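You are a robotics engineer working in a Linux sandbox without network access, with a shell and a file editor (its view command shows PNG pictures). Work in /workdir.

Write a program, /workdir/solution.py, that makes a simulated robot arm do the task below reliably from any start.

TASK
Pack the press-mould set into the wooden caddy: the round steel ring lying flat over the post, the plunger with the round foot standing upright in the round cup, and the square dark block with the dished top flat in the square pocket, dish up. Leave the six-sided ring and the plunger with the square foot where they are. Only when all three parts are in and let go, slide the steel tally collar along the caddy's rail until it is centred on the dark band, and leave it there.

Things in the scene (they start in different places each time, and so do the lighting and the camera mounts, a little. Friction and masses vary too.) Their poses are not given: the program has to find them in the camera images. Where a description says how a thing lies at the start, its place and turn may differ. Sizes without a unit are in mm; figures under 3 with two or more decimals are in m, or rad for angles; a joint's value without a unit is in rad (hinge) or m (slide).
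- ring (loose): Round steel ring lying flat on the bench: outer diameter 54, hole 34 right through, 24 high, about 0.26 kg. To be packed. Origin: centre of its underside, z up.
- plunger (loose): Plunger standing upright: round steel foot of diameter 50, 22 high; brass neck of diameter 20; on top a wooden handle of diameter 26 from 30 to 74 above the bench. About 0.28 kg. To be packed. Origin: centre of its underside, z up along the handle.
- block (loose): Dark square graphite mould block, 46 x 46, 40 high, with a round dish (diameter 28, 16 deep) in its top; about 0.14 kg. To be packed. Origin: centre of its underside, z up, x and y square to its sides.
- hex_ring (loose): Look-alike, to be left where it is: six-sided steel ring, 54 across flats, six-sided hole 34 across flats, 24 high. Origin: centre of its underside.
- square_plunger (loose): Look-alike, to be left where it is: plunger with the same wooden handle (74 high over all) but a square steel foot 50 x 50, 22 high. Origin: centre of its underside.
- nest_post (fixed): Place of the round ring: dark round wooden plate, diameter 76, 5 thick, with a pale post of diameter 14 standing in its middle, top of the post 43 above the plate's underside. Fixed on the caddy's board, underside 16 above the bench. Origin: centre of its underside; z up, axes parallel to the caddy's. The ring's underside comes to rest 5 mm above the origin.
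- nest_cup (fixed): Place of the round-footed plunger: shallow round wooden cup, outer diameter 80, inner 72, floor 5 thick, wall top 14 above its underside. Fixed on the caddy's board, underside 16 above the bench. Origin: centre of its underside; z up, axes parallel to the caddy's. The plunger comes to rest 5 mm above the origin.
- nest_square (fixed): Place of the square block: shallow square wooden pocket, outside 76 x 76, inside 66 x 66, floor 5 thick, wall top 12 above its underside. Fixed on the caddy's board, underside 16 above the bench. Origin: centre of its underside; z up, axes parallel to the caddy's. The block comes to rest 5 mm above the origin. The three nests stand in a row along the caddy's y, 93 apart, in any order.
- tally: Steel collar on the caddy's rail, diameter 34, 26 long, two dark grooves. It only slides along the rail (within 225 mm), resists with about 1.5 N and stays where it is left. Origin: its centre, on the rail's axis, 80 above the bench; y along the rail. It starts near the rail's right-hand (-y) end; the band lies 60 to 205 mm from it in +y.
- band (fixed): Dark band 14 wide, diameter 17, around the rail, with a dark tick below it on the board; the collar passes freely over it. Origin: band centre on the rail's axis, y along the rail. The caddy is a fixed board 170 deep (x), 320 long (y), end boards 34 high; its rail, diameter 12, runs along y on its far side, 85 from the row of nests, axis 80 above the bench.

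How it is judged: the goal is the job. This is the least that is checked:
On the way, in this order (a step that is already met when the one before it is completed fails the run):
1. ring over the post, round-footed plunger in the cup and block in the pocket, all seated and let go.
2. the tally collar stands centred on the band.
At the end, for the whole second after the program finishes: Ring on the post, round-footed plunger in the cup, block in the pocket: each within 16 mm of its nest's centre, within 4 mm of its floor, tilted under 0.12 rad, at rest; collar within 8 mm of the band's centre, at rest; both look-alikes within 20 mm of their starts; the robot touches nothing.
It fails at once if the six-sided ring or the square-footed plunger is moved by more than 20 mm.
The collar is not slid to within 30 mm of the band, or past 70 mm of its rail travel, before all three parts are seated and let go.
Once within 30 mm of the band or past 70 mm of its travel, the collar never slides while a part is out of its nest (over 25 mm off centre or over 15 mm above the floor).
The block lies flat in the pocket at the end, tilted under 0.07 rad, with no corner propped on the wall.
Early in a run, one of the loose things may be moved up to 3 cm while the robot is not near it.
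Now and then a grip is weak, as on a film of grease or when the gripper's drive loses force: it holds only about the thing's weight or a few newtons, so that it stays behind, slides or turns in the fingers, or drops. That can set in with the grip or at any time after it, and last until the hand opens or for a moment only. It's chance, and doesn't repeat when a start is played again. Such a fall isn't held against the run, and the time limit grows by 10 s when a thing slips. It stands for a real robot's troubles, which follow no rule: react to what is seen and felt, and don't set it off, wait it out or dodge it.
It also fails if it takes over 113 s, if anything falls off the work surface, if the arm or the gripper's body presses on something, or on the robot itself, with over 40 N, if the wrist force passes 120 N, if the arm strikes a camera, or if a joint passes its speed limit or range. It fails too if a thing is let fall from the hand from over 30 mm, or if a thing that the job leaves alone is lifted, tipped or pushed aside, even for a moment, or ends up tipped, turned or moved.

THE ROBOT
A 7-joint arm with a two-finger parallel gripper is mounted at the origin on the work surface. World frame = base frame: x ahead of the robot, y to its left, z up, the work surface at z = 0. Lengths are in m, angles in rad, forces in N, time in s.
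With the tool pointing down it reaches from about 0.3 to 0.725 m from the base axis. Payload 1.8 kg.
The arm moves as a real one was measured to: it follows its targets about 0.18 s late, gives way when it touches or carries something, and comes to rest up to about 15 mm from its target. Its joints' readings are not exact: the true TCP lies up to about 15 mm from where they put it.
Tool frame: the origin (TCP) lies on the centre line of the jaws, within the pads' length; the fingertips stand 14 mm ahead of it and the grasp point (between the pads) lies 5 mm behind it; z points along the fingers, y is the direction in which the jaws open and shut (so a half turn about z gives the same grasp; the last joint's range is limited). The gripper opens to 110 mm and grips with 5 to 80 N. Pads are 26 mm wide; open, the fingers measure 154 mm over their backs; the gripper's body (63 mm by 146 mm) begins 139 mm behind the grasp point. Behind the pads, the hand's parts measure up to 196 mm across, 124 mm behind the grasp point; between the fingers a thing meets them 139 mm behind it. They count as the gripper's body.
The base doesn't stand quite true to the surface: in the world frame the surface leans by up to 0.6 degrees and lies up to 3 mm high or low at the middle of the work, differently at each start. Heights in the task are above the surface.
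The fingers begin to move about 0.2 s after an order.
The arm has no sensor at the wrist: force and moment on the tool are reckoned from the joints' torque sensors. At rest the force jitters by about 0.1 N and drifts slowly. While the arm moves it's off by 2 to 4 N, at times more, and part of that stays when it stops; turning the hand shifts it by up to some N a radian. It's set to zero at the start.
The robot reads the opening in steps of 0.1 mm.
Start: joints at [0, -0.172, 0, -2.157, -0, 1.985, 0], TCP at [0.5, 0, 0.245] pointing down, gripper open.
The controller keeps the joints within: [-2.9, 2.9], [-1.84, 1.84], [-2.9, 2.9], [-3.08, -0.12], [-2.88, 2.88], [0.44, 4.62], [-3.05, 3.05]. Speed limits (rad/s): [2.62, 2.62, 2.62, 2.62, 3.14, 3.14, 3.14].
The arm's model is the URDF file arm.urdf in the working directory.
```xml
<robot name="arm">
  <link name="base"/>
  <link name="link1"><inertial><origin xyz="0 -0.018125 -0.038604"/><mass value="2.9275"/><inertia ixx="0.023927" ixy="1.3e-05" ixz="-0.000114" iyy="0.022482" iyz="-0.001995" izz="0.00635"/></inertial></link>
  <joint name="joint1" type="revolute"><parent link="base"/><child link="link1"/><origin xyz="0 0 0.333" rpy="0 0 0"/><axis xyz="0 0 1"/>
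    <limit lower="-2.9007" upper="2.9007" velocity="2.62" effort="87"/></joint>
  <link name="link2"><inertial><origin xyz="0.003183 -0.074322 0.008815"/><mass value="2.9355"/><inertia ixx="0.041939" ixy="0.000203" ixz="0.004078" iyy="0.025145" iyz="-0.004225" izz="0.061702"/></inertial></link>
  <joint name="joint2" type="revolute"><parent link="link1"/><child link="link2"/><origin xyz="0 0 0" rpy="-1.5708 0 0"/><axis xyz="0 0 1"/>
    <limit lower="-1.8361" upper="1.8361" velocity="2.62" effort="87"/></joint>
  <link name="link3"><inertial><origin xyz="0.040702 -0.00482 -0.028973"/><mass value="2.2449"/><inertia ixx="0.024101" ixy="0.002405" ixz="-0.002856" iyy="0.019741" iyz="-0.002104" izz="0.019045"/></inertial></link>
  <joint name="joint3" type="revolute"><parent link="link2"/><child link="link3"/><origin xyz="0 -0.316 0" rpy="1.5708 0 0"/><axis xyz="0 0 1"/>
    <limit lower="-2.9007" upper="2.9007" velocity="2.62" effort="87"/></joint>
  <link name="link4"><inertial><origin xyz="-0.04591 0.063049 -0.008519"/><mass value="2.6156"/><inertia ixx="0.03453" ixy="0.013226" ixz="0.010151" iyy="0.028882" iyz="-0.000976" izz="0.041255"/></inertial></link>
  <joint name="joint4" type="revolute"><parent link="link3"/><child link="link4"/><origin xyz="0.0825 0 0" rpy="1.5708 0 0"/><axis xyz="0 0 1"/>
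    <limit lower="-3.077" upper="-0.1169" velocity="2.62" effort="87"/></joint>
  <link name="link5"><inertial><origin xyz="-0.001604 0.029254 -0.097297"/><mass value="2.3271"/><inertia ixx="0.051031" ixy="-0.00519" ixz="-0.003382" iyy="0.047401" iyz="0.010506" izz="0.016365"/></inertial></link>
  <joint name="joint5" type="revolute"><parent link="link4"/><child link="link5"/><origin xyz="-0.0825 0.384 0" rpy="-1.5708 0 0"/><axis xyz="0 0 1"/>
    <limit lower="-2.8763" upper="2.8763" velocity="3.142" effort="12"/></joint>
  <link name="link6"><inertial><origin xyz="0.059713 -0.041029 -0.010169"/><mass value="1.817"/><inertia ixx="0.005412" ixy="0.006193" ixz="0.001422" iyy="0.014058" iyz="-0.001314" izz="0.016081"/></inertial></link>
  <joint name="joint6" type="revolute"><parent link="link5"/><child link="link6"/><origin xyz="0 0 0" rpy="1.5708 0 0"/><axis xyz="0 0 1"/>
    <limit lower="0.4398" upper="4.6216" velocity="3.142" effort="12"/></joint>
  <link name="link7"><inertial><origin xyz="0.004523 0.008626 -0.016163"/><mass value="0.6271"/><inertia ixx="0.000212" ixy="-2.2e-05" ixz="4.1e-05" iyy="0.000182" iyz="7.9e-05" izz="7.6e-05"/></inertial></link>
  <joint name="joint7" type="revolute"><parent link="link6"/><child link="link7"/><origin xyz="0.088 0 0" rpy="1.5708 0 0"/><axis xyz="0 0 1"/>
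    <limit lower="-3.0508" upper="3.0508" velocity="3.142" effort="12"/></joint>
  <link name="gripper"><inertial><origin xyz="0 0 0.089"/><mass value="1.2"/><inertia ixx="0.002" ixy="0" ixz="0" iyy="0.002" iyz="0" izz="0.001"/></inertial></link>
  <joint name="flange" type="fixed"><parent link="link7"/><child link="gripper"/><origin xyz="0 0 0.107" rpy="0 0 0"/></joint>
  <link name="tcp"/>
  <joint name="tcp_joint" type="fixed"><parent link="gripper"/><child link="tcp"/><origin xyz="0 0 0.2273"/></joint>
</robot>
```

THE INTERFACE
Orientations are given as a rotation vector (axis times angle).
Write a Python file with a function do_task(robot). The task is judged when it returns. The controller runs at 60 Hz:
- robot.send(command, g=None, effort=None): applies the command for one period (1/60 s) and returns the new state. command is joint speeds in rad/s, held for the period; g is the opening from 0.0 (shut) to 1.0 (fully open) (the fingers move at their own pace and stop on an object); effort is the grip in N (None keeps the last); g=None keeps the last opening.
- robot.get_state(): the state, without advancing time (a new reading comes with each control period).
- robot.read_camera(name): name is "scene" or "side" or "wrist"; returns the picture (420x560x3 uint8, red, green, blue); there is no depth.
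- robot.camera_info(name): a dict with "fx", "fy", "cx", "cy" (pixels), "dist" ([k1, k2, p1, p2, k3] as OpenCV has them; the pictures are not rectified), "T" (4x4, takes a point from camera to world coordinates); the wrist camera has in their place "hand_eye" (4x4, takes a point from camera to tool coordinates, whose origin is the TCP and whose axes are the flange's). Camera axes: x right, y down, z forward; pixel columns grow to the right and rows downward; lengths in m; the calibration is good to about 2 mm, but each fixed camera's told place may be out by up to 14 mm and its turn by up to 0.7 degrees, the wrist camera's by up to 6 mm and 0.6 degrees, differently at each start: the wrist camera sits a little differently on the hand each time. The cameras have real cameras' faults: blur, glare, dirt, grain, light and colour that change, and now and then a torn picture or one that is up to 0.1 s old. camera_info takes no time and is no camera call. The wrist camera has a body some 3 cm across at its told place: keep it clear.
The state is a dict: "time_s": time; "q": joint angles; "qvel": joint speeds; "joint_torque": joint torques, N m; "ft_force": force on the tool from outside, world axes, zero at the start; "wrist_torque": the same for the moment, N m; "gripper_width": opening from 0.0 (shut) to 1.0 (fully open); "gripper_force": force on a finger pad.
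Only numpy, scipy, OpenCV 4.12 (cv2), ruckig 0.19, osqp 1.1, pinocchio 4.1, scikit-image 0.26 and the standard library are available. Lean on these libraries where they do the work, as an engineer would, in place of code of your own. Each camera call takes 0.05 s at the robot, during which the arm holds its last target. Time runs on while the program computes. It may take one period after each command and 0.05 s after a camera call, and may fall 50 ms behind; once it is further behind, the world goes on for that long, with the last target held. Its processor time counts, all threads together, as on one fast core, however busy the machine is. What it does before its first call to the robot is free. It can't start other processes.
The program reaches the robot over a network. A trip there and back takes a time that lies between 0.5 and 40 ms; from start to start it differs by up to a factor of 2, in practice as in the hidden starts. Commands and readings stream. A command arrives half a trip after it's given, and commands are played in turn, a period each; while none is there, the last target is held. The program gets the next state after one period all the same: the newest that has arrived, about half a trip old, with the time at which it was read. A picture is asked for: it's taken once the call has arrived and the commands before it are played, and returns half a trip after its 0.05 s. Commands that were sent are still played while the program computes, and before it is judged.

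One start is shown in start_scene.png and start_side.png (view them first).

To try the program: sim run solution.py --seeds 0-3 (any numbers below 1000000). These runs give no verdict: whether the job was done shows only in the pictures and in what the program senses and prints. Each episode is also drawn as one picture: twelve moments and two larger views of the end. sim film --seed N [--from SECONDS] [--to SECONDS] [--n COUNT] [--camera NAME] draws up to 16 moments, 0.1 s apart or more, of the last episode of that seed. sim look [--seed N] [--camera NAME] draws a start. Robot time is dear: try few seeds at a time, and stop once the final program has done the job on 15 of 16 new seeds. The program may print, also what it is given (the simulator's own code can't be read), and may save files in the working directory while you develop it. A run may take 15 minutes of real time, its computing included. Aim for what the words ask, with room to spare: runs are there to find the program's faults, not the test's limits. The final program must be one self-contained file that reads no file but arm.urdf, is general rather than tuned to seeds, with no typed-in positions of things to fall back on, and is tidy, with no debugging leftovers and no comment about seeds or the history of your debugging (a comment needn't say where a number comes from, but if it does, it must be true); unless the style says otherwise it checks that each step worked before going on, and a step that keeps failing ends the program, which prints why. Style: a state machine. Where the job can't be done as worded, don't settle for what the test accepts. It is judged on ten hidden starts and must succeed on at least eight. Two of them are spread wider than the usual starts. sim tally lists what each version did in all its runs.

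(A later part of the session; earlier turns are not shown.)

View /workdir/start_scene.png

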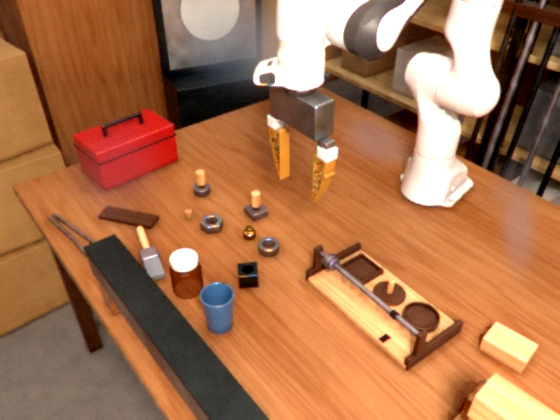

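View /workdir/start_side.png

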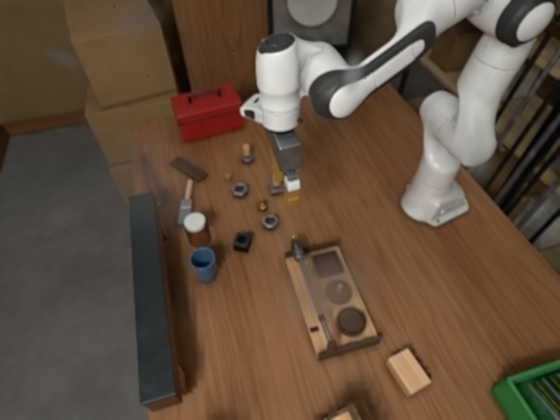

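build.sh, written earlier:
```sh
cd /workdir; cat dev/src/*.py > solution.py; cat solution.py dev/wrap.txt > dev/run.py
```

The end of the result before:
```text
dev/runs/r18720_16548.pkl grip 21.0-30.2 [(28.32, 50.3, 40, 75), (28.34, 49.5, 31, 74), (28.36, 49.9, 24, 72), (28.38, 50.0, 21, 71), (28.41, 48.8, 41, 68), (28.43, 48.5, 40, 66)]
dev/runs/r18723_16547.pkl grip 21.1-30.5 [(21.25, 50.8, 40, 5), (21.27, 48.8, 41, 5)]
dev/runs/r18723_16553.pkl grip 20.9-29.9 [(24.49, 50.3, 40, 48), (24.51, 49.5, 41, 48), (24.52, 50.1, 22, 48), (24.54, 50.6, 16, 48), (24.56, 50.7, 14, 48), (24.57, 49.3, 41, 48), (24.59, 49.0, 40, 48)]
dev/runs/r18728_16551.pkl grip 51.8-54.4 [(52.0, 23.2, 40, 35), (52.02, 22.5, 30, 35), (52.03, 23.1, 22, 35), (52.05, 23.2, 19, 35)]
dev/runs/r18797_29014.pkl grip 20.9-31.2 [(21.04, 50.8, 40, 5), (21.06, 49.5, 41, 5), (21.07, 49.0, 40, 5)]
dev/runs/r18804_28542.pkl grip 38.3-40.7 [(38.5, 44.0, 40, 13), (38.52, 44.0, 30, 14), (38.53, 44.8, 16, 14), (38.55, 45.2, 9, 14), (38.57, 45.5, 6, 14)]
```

```bash
cd /workdir; cat > dev/t8.py <<'EOF'
exec(open('dev/lib.py').read())
from multiprocessing import Pool
def one(f):
    R=pickle.load(open(f,'rb')); cam=Camera(R['info']); cam.hand_eye=R['he']; k=Kinematics(); k.offsets,k.base=R['off'],R['base']
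    tr={n:[] for n in SHAPES}; gone=set(); grid=Grid((0.24, -0.62), (0.84, 0.2), 0.002)
    for s in R['shots']:
        if s['held'] is not None: gone.add(s['name']); continue
        if s['t']>56: break
        v=View(cam,s['pic'],s['q'],k.tool(s['q']),s['w'])
        for n,o in sight_things(v,grid,sigma=FLAT_SIGMA).items():
            if n not in gone and o.merit>.62: tr[n].append((s['t'],o.pose))
    return f,[(n,round(a[0],1),round(b[0],1),round(apart(a[1],b[1])*1e3)) for n,t in tr.items() for a,b in zip(t,t[1:]) if apart(a[1],b[1])>.008]
with Pool(4) as p:
    for r in p.map(one,sorted(glob.glob('dev/runs/*'))): print(r)
EOF
OMP_NUM_THREADS=1 OPENBLAS_NUM_THREADS=1 python3 dev/t8.py
```

```text
('dev/runs/r18528_12686.pkl', [('ring', 2.5, 3.8, 20)])
('dev/runs/r18533_12687.pkl', [('ring', 2.5, 3.8, 19)])
('dev/runs/r18720_16548.pkl', [('ring', 1.4, 4.2, 20)])
('dev/runs/r18723_16547.pkl', [('ring', 2.8, 4.2, 15)])
('dev/runs/r18723_16553.pkl', [])
('dev/runs/r18728_16551.pkl', [])
('dev/runs/r18791_29017.pkl', [('ring', 0.1, 1.4, 339), ('ring', 1.4, 2.8, 323)])
('dev/runs/r18797_29014.pkl', [('block', 1.4, 4.3, 24)])
('dev/runs/r18800_30782.pkl', [('ring', 0.1, 1.4, 23)])
('dev/runs/r18804_28542.pkl', [('ring', 2.8, 17.7, 23)])
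```

```bash
cd /workdir; python3 - <<'EOF'
exec(open('dev/ed.py').read())
sub('dev/src/0_head.py',"from scipy.optimize import least_squares\n","from scipy.optimize import approx_fprime\n")
between(A,"class Kinematics:","    def jacobian(",'''class Kinematics:
    """The arm's model, with its errors once they are known.

    The errors are: seven offsets of the joint readings; the sag of joints 2 and 4 per N m of their
    load; the base's height over the bench, and its lean about x and y.
    """

    ERROR_SIGMA = np.r_[0.002, [0.012] * 3, [0.02] * 3, 4e-4, 4e-4, 0.003, 0.006, 0.006]

    def __init__(self):
        self.model = pin.buildModelFromUrdf("arm.urdf")
        self.data = self.model.createData()
        self.tcp, self.flange = self.model.getFrameId("tcp"), self.model.getFrameId("gripper")
        self.set_errors(0 * self.ERROR_SIGMA)

    def set_errors(self, errors):
        self.offsets, self.sag = errors[:7], np.array([0, errors[7], 0, errors[8], 0, 0, 0])
        self.base = twist([0, 0, *errors[9:], 0])

    def tool(self, q):
        load = pin.computeGeneralizedGravity(self.model, self.data, q)
        pin.framesForwardKinematics(self.model, self.data, q + self.offsets + self.sag * load)
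        return self.base @ self.data.oMf[self.tcp].homogeneous

''')
sub(S,"for y in (-opening / 2, opening / 2):","for y in (-opening / 2 - 0.0005, opening / 2 + 0.0005):",
"@dataclass(frozen=True)\nclass Part:","@dataclass(frozen=True)\nclass Part:")
between(V,"def adjust_bundle(","    return *unpack(x), np.median",'''def _edge_pixels(sighting, reference):
    """Points of the sighted shape, turned as in the reference pose, with the pixels and normals of their edges."""
    view, shape, pose = sighting.view, sighting.shape, sighting.pose
    if sighting.name != "caddy":
        turn = yaw_of(reference) - yaw_of(pose)
        pose = pose @ frame([0, 0, 0], turn - wrap(turn, shape.symmetry) if shape.symmetry else turn)
    points, pixels, normals, _ = view.outline(shape, pose)
    steps = np.arange(-1.5, 1.6, 0.25)
    aligned, _ = view.profiles(pixels, normals, steps)
    best = aligned.argmax(axis=1)
    sharp = np.flatnonzero((best > 0) & (best < len(steps) - 1) & (aligned.max(axis=1) > EDGE_FLOOR ** 2))[::2]
    return points[sharp], (pixels + normals * steps[best, None])[sharp], normals[sharp]


def adjust_bundle(camera, sightings, poses):
    """Find the arm's errors, the hand-eye pose and the things' poses on the bench that best explain all sightings.

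    Returns those three and the median misfit in pixels.
    """
    names, kinematics = list(poses), Kinematics()
    evidence = [(one, *_edge_pixels(one, poses[one.name])) for one in sightings]
    views = {one.view for one in sightings}
    sigma = np.r_[Kinematics.ERROR_SIGMA, 0.0005, 0.0005, 0.001, [0.005] * 3, np.tile([0.03, 0.03, 0.1], len(names))]

    def unpack(x):
        errors, camera_shift, moves = np.split(x * sigma, [12, 18])
        placed = {name: frame([*(poses[name][:2, 3] + move[:2]), 0], yaw_of(poses[name]) + move[2])
                  for name, move in zip(names, moves.reshape(-1, 3))}
        return errors, twist(camera_shift) @ camera.hand_eye, placed

    def misfits(x):
        errors, hand_eye, placed = unpack(x)
        kinematics.set_errors(errors)
        projections = {view: camera.matrix @ np.linalg.inv(kinematics.tool(view.q) @ hand_eye)[:3] for view in views}
        gaps = []
        for one, points, pixels, normals in evidence:
            rays = apply(projections[one.view] @ placed[one.name], points)
            gaps.append(np.sum((rays[:, :2] / rays[:, 2:] - pixels) * normals, axis=1))
        return gaps

    x = np.zeros(len(sigma))
    for limit in (4.0, 2.0, 2.0):
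        gaps = np.concatenate(misfits(x))
        jac, step = approx_fprime(x, lambda x: np.concatenate(misfits(x)), 1e-3), np.zeros(len(x))
        for _ in range(8):
            weighted = jac.T / np.hypot(1, gaps + jac @ step) / 2
            step = -np.linalg.solve(weighted @ jac + np.eye(len(x)), weighted @ gaps + x)
        x = x + step
        evidence = [item for item, gaps in zip(evidence, misfits(x)) if len(gaps) and np.median(np.abs(gaps)) < limit]
        if len(evidence) < len(sightings) / 2:
            return *unpack(x), np.inf
''')
between(V,"def fit_either(","class Scan:",'''def fit_plainest(shape, view, trials, reach):
    """Fit from each (pose, sigma). The first is kept unless another is clearly better. Returns pose and match."""
    poses = [fit(shape, pose, [view], sigma, reach) for pose, sigma in trials]
    scores = np.array([view.match(shape, pose)[0] for pose in poses])
    best = np.argmax(scores - 0.08 * (np.arange(len(poses)) > 0))
    return poses[best], scores[best]


''')
sub(V,"def find_on_rail(",'''def sight_leaning(view, name, near, floor, radius=0.075):
    """Search around a point for a part that leans on something. Returns the best sighting, or None."""
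    shape, middle = SHAPES[name], np.array([0, 0, 0.012])
    centre = np.array([*near, floor + 0.02])
    origin = view.project(centre)
    reach = int(np.linalg.norm(view.project(centre + [radius, 0, 0]) - origin) / 2) + 40
    window = np.array([[2, 0, origin[0] - 2 * reach], [0, 2, origin[1] - 2 * reach]])
    directions = view.edges[..., 1:] * (view.clear / (view.edges[..., 0] + EDGE_FLOOR ** 2))[..., None]
    directions = cv2.warpAffine(cv2.blur(directions, (2, 2)), window, (2 * reach + 1,) * 2, flags=cv2.WARP_INVERSE_MAP)
    leans = [np.zeros(3)] + [tilt * rot_z(heading)[0] for tilt in (0.3, 0.6) for heading in np.arange(8) * np.pi / 4]
    guesses = []
    for lean in leans:
        for yaw in np.arange(6) * np.pi / 12 if shape.symmetry else [0.0]:
            pose = frame(centre) @ twist([0, 0, 0, *lean]) @ frame(-middle, yaw)
            _, pixels, normals, _ = view.outline(shape, pose, masked=False)
            response = correlate(directions, ((pixels - origin) / 2)[:, ::-1], normals) / len(pixels)
            _, top, _, (column, row) = cv2.minMaxLoc(response[40:-40, 40:-40])
            pose[:3, 3] += view.point_at(window @ [column + 40, row + 40, 1], centre[2]) - centre
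            guesses.append((top, pose))
    found = []
    for response, guess in sorted(guesses, key=lambda guess: -guess[0])[:8]:
        pose = fit(shape, guess, [view], (0.004, 0.004, 0.006, 0.12, 0.12, 0.1), reach=8)
        score, share = view.match(shape, pose)
        if share > 0.6 and view.tone_fits(shape, pose):
            found.append(Sighting(name, shape, pose, view, score))
    return max(found, key=lambda one: one.merit, default=None)


def find_on_rail(''',
"    def outline(self, shape, pose):","    def outline(self, shape, pose, masked=True):",
"        shown = self.shows(pixels)\n","        shown = self.shows(pixels) | (not masked)\n",
"    def without(self",'''    def point_at(self, pixel, height):
        """The point at the given height that the pixel shows."""
        ray = self.pose[:3, :3] @ np.linalg.solve(self.camera.matrix, [*pixel, 1])
        return self.pose[:3, 3] + ray * (height - self.pose[2, 3]) / ray[2]

    def without(self''',
"class Camera:",'''def correlate(directions, cells, normals):
    """For every shift of the cells (row, column): how well the edge directions agree with the normals (x, y) there."""
    half = np.ceil(np.abs(cells).max(axis=0)).astype(int)
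    kernel, (nx, ny) = np.zeros((*(2 * half + 1), 2), np.float32), normals.T
    np.add.at(kernel, tuple((cells + half).round().astype(int).T), np.c_[nx * nx - ny * ny, 2 * nx * ny])
    return sum(cv2.filter2D(directions[..., k], -1, kernel[..., k], borderType=cv2.BORDER_CONSTANT) for k in (0, 1))


class Camera:''')
between(V,"            tx, ty, _ = ","            count += len",'''            tx, ty, _ = (shape.tangents[chosen] @ rot_z(yaw).T).T
            response = response + correlate(self._field(level), cells, np.c_[tx, -ty])
''')

# ---- world
between(W,"    def best_yaw(","    def heights(",'''    def best_yaw(self, name, tips, yaws, opening, bias):
        """The hand's yaw that keeps the opened fingers best clear of all but the part, and the risk that is left."""
        solid = np.vstack([apply(pose, shape.points) for shape, pose in self.obstacles(but=name)])
        solid = solid[np.linalg.norm(solid[:, :2] - tips[:2], axis=1) < 0.12]
        clutter = self.clutter
        cells = np.argwhere(clutter > 0.1)
        cells = cells[np.linalg.norm(BENCH.point(cells) - tips[:2], axis=1) < 0.1]
        odd = np.c_[BENCH.point(cells), np.full(len(cells), CLUTTER_HEIGHT)]

        def risk(yaw):
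            hand = np.r_[tips, yaw]
            known = 10 * np.exp(-finger_gap(solid, hand, opening).min(initial=1.0) / 0.004)
            return known + np.sum(clutter[tuple(cells.T)] * np.exp(-finger_gap(odd, hand, opening) / 0.005)) / 15

        best = min(yaws, key=lambda yaw: risk(yaw) + bias(yaw))
        return best, risk(best)

    def plan_grasp(self, name, favoured=None):
        """A part that leans is best gripped across its lean, where its sides still stand upright."""
        part, pose = PARTS[name], self.things[name]
        tips = apply(pose, [0, 0, (part.grip_at + part.height) / 2]) - [0, 0, (part.height - part.grip_at) / 2]
        tips[2] = max(tips[2], 0.006)
        yaws = yaw_of(pose) + np.arange(-4, 5) * np.pi / 2 if name == "block" else np.arange(-3.0, 3.0, 0.1)
        yaws = yaws[np.abs(yaws - bearing(tips)) < 1.8]
        favoured = bearing(tips) / 2 if favoured is None else favoured

        def lean(yaw):
            return abs(rot_z(yaw)[:, 1] @ pose[:3, 2])

        opening = part.width + 2 * JAW_ROOM
        yaw, risk = self.best_yaw(name, tips, yaws, opening, lambda yaw: 0.1 * abs(yaw - favoured) + 10 * lean(yaw))
        return Grasp(np.r_[tips, yaw], opening + 0.04 * lean(yaw), risk)

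    def plan_seat_yaw(self, name):
        tips, square = self.nest(name)[:3, 3] + [0, 0, PARTS[name].grip_at], yaw_of(self.caddy)
        turns = np.array([-np.pi / 2, 0, np.pi / 2]) if name == "block" else np.arange(-1.5, 1.51, 0.1)
        opening = PARTS[name].width + 2 * JAW_ROOM
        return self.best_yaw(name, tips, square + turns, opening, lambda yaw: 0.1 * abs(yaw - square))[0]

''')
between(W,"    def plan_route(","    def is_seated(",'''    def plan_route(self, name, start):
        """Stops (x, y, height of the part's underside on the way there) from the start to the part's nest.

        The route keeps low and over bare bench and enters the caddy by its open side, so that a part that
        slips has a short fall and lands on nothing.
        """
        terrain, nest = Terrain(self.heights(but=name)), self.nest(name)
        stops = [nest[:2, 3]]
        if np.linalg.norm(start - stops[0]) > 0.12:
            gate = apply(nest, [-0.1, 0, 0])[:2]
            gate = gate * max(1, INNER_REACH / np.linalg.norm(gate))
            vias = [np.array([x, y]) for x in np.arange(0.27, 0.68, 0.03) for y in np.arange(-0.4, 0.25, 0.03)]
            vias = [via for via in vias if np.linalg.norm(via - start) > 0.06]
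            stops = [min(vias, key=lambda via: terrain.cost(start, via) + terrain.cost(via, gate)), gate] + stops
        return deque(np.r_[b, terrain.clear_height(a, b)] for a, b in zip([start] + stops, stops))

    def plan_set_down(self, name, start):
        """The nearest spot of bare bench, and the height of the part's underside on the way there."""
        terrain = Terrain(self.heights(but=name))
        spots = BENCH.point(np.argwhere(terrain.swept == 0))
        spots = spots[np.abs(np.linalg.norm(spots, axis=1) - 0.51) < 0.51 - INNER_REACH]
        spot = spots[np.linalg.norm(spots - start, axis=1).argmin()]
        return spot, terrain.clear_height(start, spot)

''')
sub(W,"class World:",'''@dataclass
class Grasp:
    pose: np.ndarray      # of the hand
    opening: float
    risk: float           # of touching something else; under 1 is roomy


class Terrain:
    """The heights that a carried part has to clear, on the cells of BENCH."""

    def __init__(self, heights):
        def spread(radius):
            cells = 2 * round(radius / BENCH.cell) + 1
            return cv2.dilate(heights, cv2.getStructuringElement(cv2.MORPH_ELLIPSE, (cells, cells)))

        self.swept, self.below = spread(0.057), spread(0.033)      # by the fingers; by the part alone

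    @staticmethod
    def _cells(a, b):
        return tuple(np.clip(BENCH.index(np.linspace(a, b, 60)).round().astype(int), 0, np.array(BENCH.size) - 1).T)

    def clear_height(self, a, b):
        return max(self.swept[self._cells(a, b)].max() + 0.018, 0.03)

    def cost(self, a, b):
        over_things = np.mean(self.below[self._cells(a, b)] > 0)
        too_close = np.linalg.norm(np.linspace(a, b, 20), axis=1).min() < INNER_REACH - 0.015
        return np.linalg.norm(b - a) * (1 + 10 * self.clear_height(a, b) + 6 * over_things) + 9 * too_close


class World:''',
'''        """Height of what stands on each cell. Clutter beyond the parts, seen only from one side, is taken to be tall."""''',
'''        """Height of what stands on each cell. Clutter at the rim of the arm's reach is taken to be tall."""''')

# ---- job
between(J,"SURVEY = [","TRAVEL_HEIGHT =",'''# Poses of the hand from which the camera takes in the arm's reach: its left, its right, and all of it again.
LEFT_SWEEP = [(0.41, 0.22, 0.30, 0.0)]
RIGHT_SWEEP = [(0.60, 0.00, 0.28, 0.0), (0.37, -0.03, 0.28, 0.0), (0.33, -0.28, 0.28, -0.6), (0.53, -0.29, 0.28, -0.5)]
SECOND_SWEEP = [(0.40, -0.42, 0.26, -0.8), (0.32, -0.15, 0.24, -0.4), (0.52, -0.14, 0.24, -0.2),
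                (0.55, 0.20, 0.28, 0.3), (0.31, 0.20, 0.28, 0.2)]
''')
between(J,"class State(","    GRIP_COLLAR = auto",'''class State(Enum):
    FIND_CADDY = auto()
    FIND_PARTS = auto()
    CALIBRATE = auto()
    FIND_COLLAR = auto()
    CHOOSE_PART = auto()
    LOCATE = auto()
    SEARCH = auto()
    GRASP = auto()
    LIFT = auto()
    CHECK_GRIP = auto()
    CARRY = auto()
    SEAT = auto()
    SET_DOWN = auto()
    CHECK_PART = auto()
    CHECK_SET = auto()
''')
sub(J,"state = State.SURVEY","state = State.FIND_CADDY",
"        self.views, self.failures = [], Counter()\n","        self.failures = Counter()\n        self.views, self.caddy_views, self.sightings = [], [], []\n",
"        self.grasp_pose = self.route = self.caddy_here = None\n","        self.firm_width = None\n        self.plan = self.route = self.caddy_here = None\n",
"MAX_FAILURES = 4","MAX_FAILURES = 5")
between(J,"    def sight_around(","    # -- states: the collar",'''    def sight_around(self, view, pose, span=0.13):
        """Update the loose things that the view shows near the pose. Is the part being worked on among them?"""
        world, name = self.world, self.name
        grid = Grid(pose[:2, 3] - span, pose[:2, 3] + span, 0.0015)
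        seen = {one.name: one for one in sight_things(view, grid, sigma=FLAT_SIGMA).values()
                if one.merit > 0.55 and not world.on_caddy(one.pose)}
        for other, one in seen.items():
            if other != name and other in world.things and apart(one.pose, world.things[other]) < 0.045:
                world.things[other] = one.pose
        found = seen.get(name)
        if found and any(apart(found.pose, other) < 0.035 for _, other in world.loose(but=name)):
            found = None
        score = view.match(found.shape, found.pose)[0] if found else 0.5
        if name in self.strayed:
            leaning = sight_leaning(view.without(world.loose(but=name)), name, pose[:2, 3],
                                    NEST_FLOOR if world.on_caddy(pose) else 0.0)
            if leaning and leaning.merit > score + 0.08:
                found = leaning
        if found:
            world.things[name] = found.pose
        return found is not None

    def sight_in_nest(self, view, name):
        """Is the part seen seated in its nest?"""
        world, shape = self.world, SHAPES[name]
        caddy = world.caddy_in(view)
        nest = world.nest(name, caddy)
        grid = Grid(nest[:2, 3] - 0.065, nest[:2, 3] + 0.065, 0.0015)
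        guesses = [nest] + [pose for _, pose in Scan(view, grid, NEST_FLOOR).best(shape, 2)]
        pose, score = max((fit_plainest(shape, view, [(guess, FLAT_SIGMA), (guess, PROPPED_SIGMA)], 8)
                           for guess in guesses), key=lambda found: found[1])
        if score < 0.55 or view.match(shape, pose)[1] < 0.5:
            return False
        x, y, _ = 1000 * apply(np.linalg.inv(nest), pose[:3, 3])
        self.say(f"{name} is ({x:.1f}, {y:.1f}) mm off its nest's centre, tilt {tilt_of(pose):.2f}, match {score:.2f}")
        if not world.is_seated(name, pose, caddy):
            return False
        world.things[name] = pose
        return True

    # -- the part in the hand

    def grip_lost(self):
        return self.arm.width < PARTS[self.name].width - 0.010

    def grip_weak(self):
        return self.arm.state["gripper_force"] < 0.8 * GRIP_FORCE

    def slipping(self):
        return self.grip_weak() or abs(self.arm.width - self.firm_width) > 0.0006

    def sight_in_hand(self, view):
        """Update the part's pose in the hand. Returns how far it has shifted there, or None if it is not seen."""
        shape, expected = SHAPES[self.name], view.tool @ self.held
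        trials = [(expected, FIRM_SIGMA), (expected, SLID_SIGMA), (frame([0, 0, -0.014]) @ expected, SLID_SIGMA)]
        pose, score = fit_plainest(shape, view, trials, 20)
        shift = np.abs(apply(pose, shape.vertices) - apply(expected, shape.vertices)).max()
        self.say(f"in the hand: shifted {1000 * shift:.1f} mm, tilt {tilt_of(pose):.2f}, match {score:.2f}")
        if score < 0.45:
            return None
        self.held = np.linalg.inv(view.tool) @ pose
        return shift

    def hang(self):
        """How far the lowest point of the held part is below the fingertips."""
        return max(apply(self.held, SHAPES[self.name].vertices)[:, 2].max() - TIP_AHEAD, 0.0)

    def hand_over(self, point, yaw, height):
        """The hand's pose that has the held part over the point with its underside at the height."""
        offset = rot_z(yaw) @ TOOL_DOWN @ apply(self.held, [0, 0, 0.01])
        return np.r_[point[:2] - offset[:2], height + self.hang(), yaw]

    def lower_onto(self, floor):
        """Lower the held part until it is felt to stand. Returns by how much that was higher than expected."""
        arm, level = self.arm, floor + self.hang()
        for height, pace, force in ((level + 0.008, Arm.GENTLE, 8.0), (level - 0.009, Arm.FEEL, 4.5)):
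            pushed = arm.pushed(force)
            if not self.move_to_height(min(height, arm.goal[2]), pace, lambda: pushed() or self.grip_lost()):
                break
            arm.settle(0.0015, 0.2)
        arm.hold(0.05)
        reached = arm.pose()[2]
        arm.yielding = True
        self.move_to_height(reached, Arm.GENTLE)
        arm.yielding = False
        return reached - level

    def let_go(self):
        """Open the jaws. From here on the part is taken to be where the hand left it."""
        arm = self.arm
        self.world.things[self.name] = frame([*apply(arm.tool() @ self.held, [0, 0, 0.01])[:2], 0], arm.goal[3])
        arm.set_jaws(PARTS[self.name].width + 2 * JAW_ROOM)
        arm.await_jaws()
        self.held, arm.payload = None, 0.0
        self.strayed.add(self.name)

    def dropped(self):
        self.say("the part has left the hand")
        self.world.things[self.name] = frame([*self.arm.pose()[:2], 0], self.arm.goal[3])
        self.held, self.arm.payload = None, 0.0
        self.strayed.add(self.name)
        over_nest = apart(self.world.things[self.name], self.world.nest(self.name)) < 0.015
        return self.failed("hold", "the part was dropped", State.CHECK_PART if over_nest else State.LOCATE)

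    # -- states: finding everything

    def sweep(self, poses):
        views = [self.look_from(pose) for pose in poses]
        self.views += views
        return views

    def find_caddy(self):
        world = self.world
        views = self.sweep(SECOND_SWEEP[2:]) if self.views else self.sweep([self.arm.goal] + LEFT_SWEEP)
        if not world.find_caddy(views):
            return self.failed("caddy", "the caddy is not seen", State.FIND_CADDY)
        self.caddy_views = [self.look_at_caddy(turn, height) for turn, height in ((1.1, 0.2), (0, 0.22), (-1.0, 0.2))]
        self.views += self.caddy_views
        if world.read_nest_order(self.caddy_views) < 0.55:
            return self.failed("caddy", "the nests are not recognised", State.FIND_CADDY)
        return State.FIND_PARTS

    def find_parts(self):
        world, first = self.world, not self.failures["parts", None]
        views = self.sweep(RIGHT_SWEEP if first else SECOND_SWEEP)
        if first and calibrate_hand_eye(self.camera, self.views) < 0.5:
            self.say("the fingers are hard to see: the camera's told place is used")
        grid = Grid((0.24, -0.62), (0.84, 0.34), 0.002)
        self.sightings += [one for view in views for one in sight_things(view, grid).values()
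                           if one.merit > (0.7 if world.on_caddy(one.pose) else 0.52)]
        world.identify(self.sightings)
        missing = [name for name in (SHAPES if first else PARTS) if name not in world.things]
        if missing:
            return self.failed("parts", f"not seen: {', '.join(missing)}", State.FIND_PARTS)
        return State.CALIBRATE

    def calibrate(self):
        world = self.world
        sightings = world.identify(self.sightings) + world.sight_caddy(self.views)
        errors, hand_eye, poses, misfit = adjust_bundle(self.camera, sightings, {"caddy": world.caddy, **world.things})
        if misfit > 1.5:
            return self.failed("parts", "the views do not agree with each other", State.FIND_PARTS)
        self.say(f"the views agree to {misfit:.2f} pixels; the nests are for {', '.join(world.order)}")
        self.camera.hand_eye, world.caddy, world.things = hand_eye, poses.pop("caddy"), poses
        self.arm.adopt(errors)
        for view in self.views:
            view.place(self.arm.kinematics.tool(view.q))
        return State.FIND_COLLAR

    def find_collar(self):
        world = self.world
        sights = [(view, world.caddy_in(view)) for view in self.caddy_views]
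        world.collar_y, collar_match = find_on_rail(COLLAR, sights, -0.135, -0.04)
        world.band_y, band_match = find_on_rail(BAND, sights, world.collar_y + 0.045, 0.135)
        if min(collar_match, band_match) < 0.28:
            self.caddy_views = [self.look_at_caddy(turn, 0.18) for turn in (0.4, -0.4)]
            return self.failed("rail", "the collar or the band is not seen", State.FIND_COLLAR)
        self.say(f"the band is {1000 * (world.band_y - world.collar_y):.1f} mm from the collar, "
                 f"match {band_match:.2f} and {collar_match:.2f}")
        for view in self.views:
            world.note_clutter(view)
        return State.CHOOSE_PART

    # -- states: packing one part

    def choose_part(self):
        """Parts go in the order of PARTS, except that one that is hemmed in waits for the others."""
        if not self.to_pack:
            self.name = None
            return State.CHECK_SET
        self.name = min(self.to_pack, key=lambda name: max(self.world.plan_grasp(name).risk, 1.0))
        return State.LOCATE

    def locate(self):
        world, name = self.world, self.name
        rough = world.plan_grasp(name, self.arm.goal[3] if name in self.strayed else None).pose
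        view = self.look_at(rough, rough[3])
        if not self.sight_around(view, world.things[name]):
            return self.failed("locate", "the part is not where it was thought to be", State.SEARCH)
        world.note_clutter(view, weight=6.0)
        self.plan = world.plan_grasp(name, rough[3])
        self.say(f"to be gripped at {np.round(self.plan.pose, 3)}, tilt {tilt_of(world.things[name]):.2f}, "
                 f"risk {self.plan.risk:.2f}")
        return State.GRASP

    def search(self):
        """Look for the part from higher up: first where it was lost, then all over the bench."""
        lost = self.world.things[self.name][:2, 3]
        places = [(lost, bearing(lost) + turn) for turn in (0.0, 0.9)]
        places += [(np.array(pose[:2]) + [0.07, 0], pose[3]) for pose in LEFT_SWEEP + RIGHT_SWEEP]
        for point, yaw in places:
            if self.sight_around(self.look_at(point, yaw, 0.24), frame([*point, 0]), span=0.25):
                return State.LOCATE
        raise Trouble(f"the {self.name} is nowhere to be seen standing; it may have fallen over")

    def grasp(self):
        arm, part, pose = self.arm, PARTS[self.name], self.plan.pose
        arm.set_jaws(self.plan.opening, GRIP_FORCE)
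        arm.move([*pose[:2], TRAVEL_HEIGHT - 0.015, pose[3]], Arm.CARRY)
        arm.settle(0.002, 0.3)
        top = pose[2] - part.grip_at + part.height
        if not (self.move_to_height(top + 0.012, Arm.NEAR, arm.pushed(9.0))
                and self.move_to_height(pose[2], Arm.GENTLE, arm.pushed(7.0))):
            reached = arm.pose()[2]
            self.say(f"the fingers met something {1000 * (reached - pose[2]):.1f} mm short")
            self.move_to_height(reached + 0.002, Arm.GENTLE)
            if reached > top - 0.011:
                return self.failed("grasp", "the fingers do not get down around the part", State.LOCATE)
        arm.settle(0.001, 0.5)
        arm.set_jaws(0.0)
        arm.await_jaws()
        self.held = self.pose_between_jaws()
        if not -0.008 < arm.width - part.width < 0.004 or self.grip_weak():
            why = f"the grip feels wrong ({1000 * arm.width:.1f} mm, {arm.state['gripper_force']:.0f} N)"
            self.let_go()
            return self.failed("grasp", why, State.LOCATE)
        return State.LIFT

    def pose_between_jaws(self):
        """The part's pose in the tool frame once the jaws have centred it and squared it up."""
        part, seen = PARTS[self.name], np.linalg.inv(self.arm.tool()) @ self.world.things[self.name]
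        middle = np.array([0, 0, (part.grip_at + part.height) / 2])
        x, _, z = apply(seen, middle)
        lean = twist([0, 0, 0, 0, np.arctan2(seen[0, 2], -seen[2, 2]), 0])
        return frame([x, 0, z]) @ twist([0, 0, 0, np.pi, 0, 0]) @ lean @ frame(-middle)

    def lift(self):
        arm = self.arm
        self.route = self.world.plan_route(self.name, arm.goal[:2])
        arm.payload = PARTS[self.name].mass
        self.move_to_height(arm.goal[2] + 0.02, Arm.NEAR, self.grip_weak)
        return State.CHECK_GRIP

    def check_grip(self):
        self.arm.hold(0.1)
        if self.grip_lost():
            return self.dropped()
        if self.grip_weak():
            return self.failed("hold", "the grip has gone weak", State.SET_DOWN)
        view = self.look()
        shift = self.sight_in_hand(view)
        if shift is None or shift > 0.008 or tilt_of(view.tool @ self.held) > MAX_TILT_IN_HAND:
            return self.failed("hold", "the part has slid or leans in the hand", State.SET_DOWN)
        self.firm_width = self.arm.width
        return State.CARRY

    def carry(self):
        arm, seat_yaw = self.arm, self.world.plan_seat_yaw(self.name)
        while self.route:
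            stop = self.route[0]
            pose = self.hand_over(stop, arm.goal[3] if len(self.route) > 2 else seat_yaw, stop[2])
            level = abs(pose[2] - arm.goal[2]) < 0.004 or self.move_to_height(pose[2], Arm.CARRY, self.slipping)
            if not (level and arm.move(pose, Arm.CARRY, self.slipping)):
                self.say("a slip is felt")
                return State.CHECK_GRIP
            self.route.popleft()
        return State.SEAT

    def seat(self):
        arm, world, name = self.arm, self.world, self.name
        arm.settle(0.002, 0.2)
        view = self.look()
        if self.grip_lost():
            return self.dropped()
        self.sight_in_hand(view)
        world.things[name] = view.tool @ self.held
        if tilt_of(world.things[name]) > MAX_TILT_IN_HAND:
            return self.failed("hold", "the part leans in the hand", State.SET_DOWN)
        nest = world.nest(name, world.caddy_in(view))
        arm.move([*self.hand_over(nest[:3, 3], arm.goal[3], 0)[:2], *arm.goal[2:]], Arm.NEAR)
        arm.settle(0.001, 0.4)
        early = self.lower_onto(nest[2, 3])
        if self.grip_lost():
            return self.dropped()
        self.say(f"touched down {1000 * early:.1f} mm above where it should")
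        if early > 0.005:
            view = self.look()
            off_centre = self.sight_in_hand(view) is not None and apart(view.tool @ self.held, nest) > 0.008
            if off_centre or early > PARTS[name].height - PARTS[name].grip_at:
                self.move_to_height(arm.goal[2] + 0.025, Arm.NEAR)
                return self.failed("seat", "the part stands on the nest's wall or post", State.SEAT)
        self.let_go()
        return State.CHECK_PART

    def set_down(self):
        """Put a part that is poorly held on the nearest level place, to grip it anew."""
        arm, world, name = self.arm, self.world, self.name
        here, taken_from = arm.tool() @ self.held, world.things[name]
        if apart(here, taken_from) > 0.012 or world.on_caddy(taken_from) or tilt_of(taken_from) > 0.1:
            if apart(here, world.nest(name)) < 0.05 and tilt_of(here) < MAX_TILT_IN_HAND and len(self.route) == 1:
                arm.move(self.hand_over(self.route[0], world.plan_seat_yaw(name), self.route[0][2]), Arm.NEAR,
                         self.grip_lost)
                return State.SEAT
            spot, height = world.plan_set_down(name, here[:2, 3])
            if np.linalg.norm(spot - here[:2, 3]) > 0.005:
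                pose = self.hand_over(spot, arm.goal[3], height)
                pose[2] = max(pose[2], arm.goal[2])
                if self.move_to_height(pose[2], Arm.NEAR, self.grip_lost):
                    arm.move(pose, Arm.CARRY, self.grip_lost)
        if not self.grip_lost():
            self.lower_onto(0.0)
        self.let_go()
        return State.LOCATE

    def check_part(self):
        nest, yaw = self.world.nest(self.name)[:3, 3], self.arm.goal[3]
        for turn in (0.0, -0.7 * np.sign(yaw - bearing(nest))):
            if self.sight_in_nest(self.look_at(nest, yaw + turn, TRAVEL_HEIGHT - 0.01), self.name):
                self.to_pack.remove(self.name)
                return State.CHOOSE_PART
        return self.failed("check", "the part is not seated", State.LOCATE)

''')
sub(J,"        self.to_pack = list(PARTS)\n","        self.to_pack = list(PARTS)\n        self.strayed = set()  # parts that have been in the hand, and so may lean or lie on the caddy\n",
"MAX_FAILURES = 5","MAX_FAILURES = 5\nMAX_TILT_IN_HAND = 0.22",
'''        self.say("the part has left the hand")\n''','',
"def grasp(self)","def grasp(self)")
sub(W,'''    def is_seated(self, name, caddy):
        """Does the part, as last seen, lie flat within its nest's walls or around its post?"""
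        pose = np.linalg.inv(self.nest(name, caddy)) @ self.things[name]''','''    def is_seated(self, name, pose, caddy):
        """Does a part at the pose lie flat within its nest's walls or around its post?"""
        pose = np.linalg.inv(self.nest(name, caddy)) @ pose''')
sub(A,"CARRY = (0.35, 0.9)","CARRY = (0.32, 0.9)")
sub('dev/wrap.txt',"off=k.offsets,","off=k.offsets,sag=k.sag,","    try: job.run()","""    if os.path.exists('dev/inject.py'): exec(open('dev/inject.py').read(),globals()); inject(job)
    try: job.run()""","np.round(k.offsets*1e3,1),","np.round(k.offsets*1e3,1),np.round(k.sag*1e3,2)[[1,3]],")
sub('dev/show.py',"k.offsets,k.base=R['off'],R['base']","k.offsets,k.base,k.sag=R['off'],R['base'],R.get('sag',np.zeros(7))")
EOF
cat > dev/inject.py <<'EOF'
def inject(job):
    """Test only: open the jaws briefly once per part while carrying, to provoke a drop."""
    a=job.arm; t0=a._tick; done={}; rng=np.random.default_rng(os.getpid())
    where={n:rng.choice([.085,.065,.05,.035,.02]) for n in PARTS}; skip=rng.choice(list(PARTS))
    def tick(p=None):
        n=job.name
        if job.held is not None and n not in done and n!=skip and job.route is not None and len(job.route)==1 and np.linalg.norm(a.goal[:2]-job.route[0][:2])<where[n]+.03:
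            done[n]=a.time; a.opening=.08; print('INJECT',n,where[n])
        if n in done and done[n]>0 and a.time>done[n]+.25: done[n]=-1; a.opening=0. if job.held is not None else a.opening
        t0(p)
    a._tick=tick
EOF
sh dev/build.sh; sim run dev/run.py --seeds 10-11 > dev/out.txt; cat dev/out.txt
```

```text
seed 10: ran (88.49 s, 3.53 s of it while the program computed)
  peaks (forces smoothed over 0.04 s; joint_speed as a share of its limit): {'wrist_N': 6.59, 'joint_speed': 0.58}
  printed:
       0.0 s          FIND_CADDY
       6.1 s          FIND_PARTS
      12.3 s          CALIBRATE
      12.3 s          the views agree to 0.59 pixels; the nests are for block, plunger, ring
      14.8 s          FIND_COLLAR
      14.8 s          the band is 82.5 mm from the collar, match 0.47 and 0.54
      14.8 s          CHOOSE_PART
      14.8 s  ring    LOCATE
      16.4 s  ring    to be gripped at [ 0.672 -0.133  0.006  1.2  ], tilt 0.00, risk 0.02
      16.4 s  ring    GRASP
      19.4 s  ring    LIFT
      19.5 s  ring    CHECK_GRIP
      19.6 s  ring    the grip has gone weak
      19.6 s  ring    SET_DOWN
      21.1 s  ring    LOCATE
      23.0 s  ring    to be gripped at [ 0.673 -0.133  0.006  1.2  ], tilt 0.00, risk 0.01
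      23.0 s  ring    GRASP
      26.2 s  ring    LIFT
      26.7 s  ring    CHECK_GRIP
      27.1 s  ring    in the hand: shifted 0.4 mm, tilt 0.01, match 0.85
      27.1 s  ring    CARRY
    INJECT ring 0.05
      33.4 s  ring    a slip is felt
      33.4 s  ring    CHECK_GRIP
      33.5 s  ring    the grip has gone weak
      33.5 s  ring    SET_DOWN
      33.7 s  ring    SEAT
      34.1 s  ring    the part was dropped
      34.1 s  ring    CHECK_PART
      36.7 s  ring    the part is not seated
      36.7 s  ring    LOCATE
      37.5 s  ring    to be gripped at [ 0.362  0.349  0.006 -0.1  ], tilt 0.00, risk 0.07
      37.5 s  ring    GRASP
      41.0 s  ring    LIFT
      41.5 s  ring    CHECK_GRIP
      41.9 s  ring    in the hand: shifted 0.4 mm, tilt 0.01, match 0.86
      41.9 s  ring    CARRY
      43.5 s  ring    SEAT
      43.8 s  ring    in the hand: shifted 0.1 mm, tilt 0.00, match 0.80
      46.3 s  ring    touched down 1.9 mm above where it should
      46.8 s  ring    CHECK_PART
      48.4 s  ring    ring is (0.5, 0.1) mm off its nest's centre, tilt 0.00, match 0.95
      48.4 s  ring    CHOOSE_PART
      48.4 s  block   LOCATE
      50.1 s  block   to be gripped at [ 0.516 -0.035  0.014 -0.76 ], tilt 0.00, risk 0.11
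      50.1 s  block   GRASP
      53.2 s  block   LIFT
      53.7 s  block   CHECK_GRIP
      54.1 s  block   in the hand: shifted 1.3 mm, tilt 0.01, match 0.86
      54.1 s  block   CARRY
    INJECT block 0.05
      59.2 s  block   a slip is felt
      59.2 s  block   CHECK_GRIP
      59.3 s  block   the grip has gone weak
      59.3 s  block   SET_DOWN
      59.5 s  block   SEAT
      59.9 s  block   the part was dropped
      59.9 s  block   CHECK_PART
      61.3 s  block   block is (5.1, -0.1) mm off its nest's centre, tilt 0.00, match 0.91
      61.3 s  block   CHOOSE_PART
      61.3 s  plunger LOCATE
      63.0 s  plunger to be gripped at [ 0.504 -0.183  0.036 -1.   ], tilt 0.00, risk 0.05
      63.0 s  plunger GRASP
      66.0 s  plunger LIFT
      66.5 s  plunger CHECK_GRIP
      66.9 s  plunger in the hand: shifted 0.3 mm, tilt 0.01, match 0.78
      66.9 s  plunger CARRY
      71.9 s  plunger SEAT
      72.1 s  plunger in the hand: shifted 0.7 mm, tilt 0.00, match 0.70
      74.4 s  plunger touched down -2.9 mm above where it should
      74.9 s  plunger CHECK_PART
      76.4 s  plunger plunger is (0.9, -0.9) mm off its nest's centre, tilt 0.00, match 0.88
      76.4 s  plunger CHOOSE_PART
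      76.4 s          CHECK_SET
      77.3 s          ring is (0.6, 0.4) mm off its nest's centre, tilt 0.00, match 0.95
      77.3 s          block is (5.0, 0.4) mm off its nest's centre, tilt 0.00, match 0.79
      77.3 s          plunger is (1.4, -0.7) mm off its nest's centre, tilt 0.00, match 0.89
      77.3 s          GRIP_COLLAR
      79.2 s          collar is -81.5 mm from the band, match 0.46
      82.1 s          SLIDE_COLLAR
      84.6 s          CHECK_COLLAR
      86.8 s          collar is -1.0 mm from the band, match 0.49
      86.8 s          done: the set is packed and the collar is on the band
    offsets [ -0.1  -2.5  -2.3   4.8  18.6 -16.   22.8] [-0.05 -0.32] [ -0.    0.  -10.4  -5.  -18.7   0. ]
    dev/runs/r19292_15307.pkl
seed 11: ran (87.12 s, 3.71 s of it while the program computed)
  peaks (forces smoothed over 0.04 s; joint_speed as a share of its limit): {'wrist_N': 5.26, 'joint_speed': 0.57}
  printed:
       0.0 s          FIND_CADDY
       6.3 s          FIND_PARTS
      12.7 s          CALIBRATE
      12.7 s          the views agree to 0.57 pixels; the nests are for ring, block, plunger
      15.2 s          FIND_COLLAR
      15.2 s          the band is 197.0 mm from the collar, match 0.50 and 0.58
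      15.2 s          CHOOSE_PART
      15.2 s  ring    LOCATE
      16.9 s  ring    to be gripped at [ 0.387 -0.501  0.006 -0.9  ], tilt 0.00, risk 0.01
      16.9 s  ring    GRASP
      19.9 s  ring    LIFT
      20.4 s  ring    CHECK_GRIP
      20.8 s  ring    in the hand: shifted 10.5 mm, tilt 0.01, match 0.86
      20.8 s  ring    the part has slid or leans in the hand
      20.8 s  ring    SET_DOWN
      22.9 s  ring    LOCATE
      24.8 s  ring    to be gripped at [ 0.387 -0.5    0.006 -0.9  ], tilt 0.00, risk 0.01
      24.8 s  ring    GRASP
      28.1 s  ring    LIFT
      28.6 s  ring    CHECK_GRIP
      29.0 s  ring    in the hand: shifted 10.8 mm, tilt 0.01, match 0.85
      29.0 s  ring    the part has slid or leans in the hand
      29.0 s  ring    SET_DOWN
      31.1 s  ring    LOCATE
      33.0 s  ring    to be gripped at [ 0.387 -0.5    0.006 -0.9  ], tilt 0.00, risk 0.01
      33.0 s  ring    GRASP
      36.3 s  ring    LIFT
      36.8 s  ring    CHECK_GRIP
      37.2 s  ring    in the hand: shifted 2.0 mm, tilt 0.01, match 0.76
      37.2 s  ring    CARRY
      42.3 s  ring    SEAT
      42.5 s  ring    in the hand: shifted 10.1 mm, tilt 0.00, match 0.84
      45.2 s  ring    touched down -4.7 mm above where it should
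      45.7 s  ring    CHECK_PART
      47.3 s  ring    ring is (2.3, 1.5) mm off its nest's centre, tilt 0.00, match 0.96
      47.3 s  ring    CHOOSE_PART
      47.3 s  block   LOCATE
      49.3 s  block   to be gripped at [ 0.672 -0.125  0.014 -1.56 ], tilt 0.00, risk 0.00
      49.3 s  block   GRASP
      52.3 s  block   LIFT
      52.8 s  block   CHECK_GRIP
      53.2 s  block   in the hand: shifted 0.7 mm, tilt 0.01, match 0.82
      53.2 s  block   CARRY
    INJECT block 0.035
      58.6 s  block   a slip is felt
      58.6 s  block   CHECK_GRIP
      58.7 s  block   the grip has gone weak
      58.7 s  block   SET_DOWN
      59.0 s  block   SEAT
      59.2 s  block   the part was dropped
      59.2 s  block   CHECK_PART
      60.8 s  block   block is (2.1, -4.6) mm off its nest's centre, tilt 0.00, match 0.80
      60.8 s  block   CHOOSE_PART
      60.8 s  plunger LOCATE
      62.2 s  plunger to be gripped at [ 0.553 -0.146  0.036 -1.6  ], tilt 0.00, risk 0.02
      62.2 s  plunger GRASP
      65.3 s  plunger LIFT
      65.6 s  plunger CHECK_GRIP
      66.2 s  plunger in the hand: shifted 0.5 mm, tilt 0.02, match 0.74
      66.2 s  plunger CARRY
    INJECT plunger 0.05
      71.0 s  plunger a slip is felt
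      71.0 s  plunger CHECK_GRIP
      71.1 s  plunger the grip has gone weak
      71.1 s  plunger SET_DOWN
      71.4 s  plunger SEAT
      71.8 s  plunger the part was dropped
      71.8 s  plunger CHECK_PART
      73.2 s  plunger plunger is (8.9, -0.6) mm off its nest's centre, tilt 0.00, match 0.86
      73.2 s  plunger CHOOSE_PART
      73.2 s          CHECK_SET
      74.2 s          ring is (2.4, 1.2) mm off its nest's centre, tilt 0.00, match 0.95
      74.2 s          block is (1.5, -3.6) mm off its nest's centre, tilt 0.00, match 0.69
      74.2 s          plunger is (8.3, -0.7) mm off its nest's centre, tilt 0.00, match 0.88
      74.2 s          GRIP_COLLAR
      76.3 s          collar is -196.5 mm from the band, match 0.54
      79.2 s          SLIDE_COLLAR
      83.2 s          CHECK_COLLAR
      85.4 s          collar is 1.5 mm from the band, match 0.57
      85.4 s          done: the set is packed and the collar is on the band
    offsets [ -0.1   9.4  -9.8  -1.3  24.  -15.1  13.2] [-0.19  0.04] [  0.    0.   -2.    6.4 -18.    0. ]
    dev/runs/r19276_15308.pkl
seed 10 drawn, picture: /workdir/pics/film_20_10.png
seed 11 drawn, picture: /workdir/pics/film_20_11.png
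2 run
```

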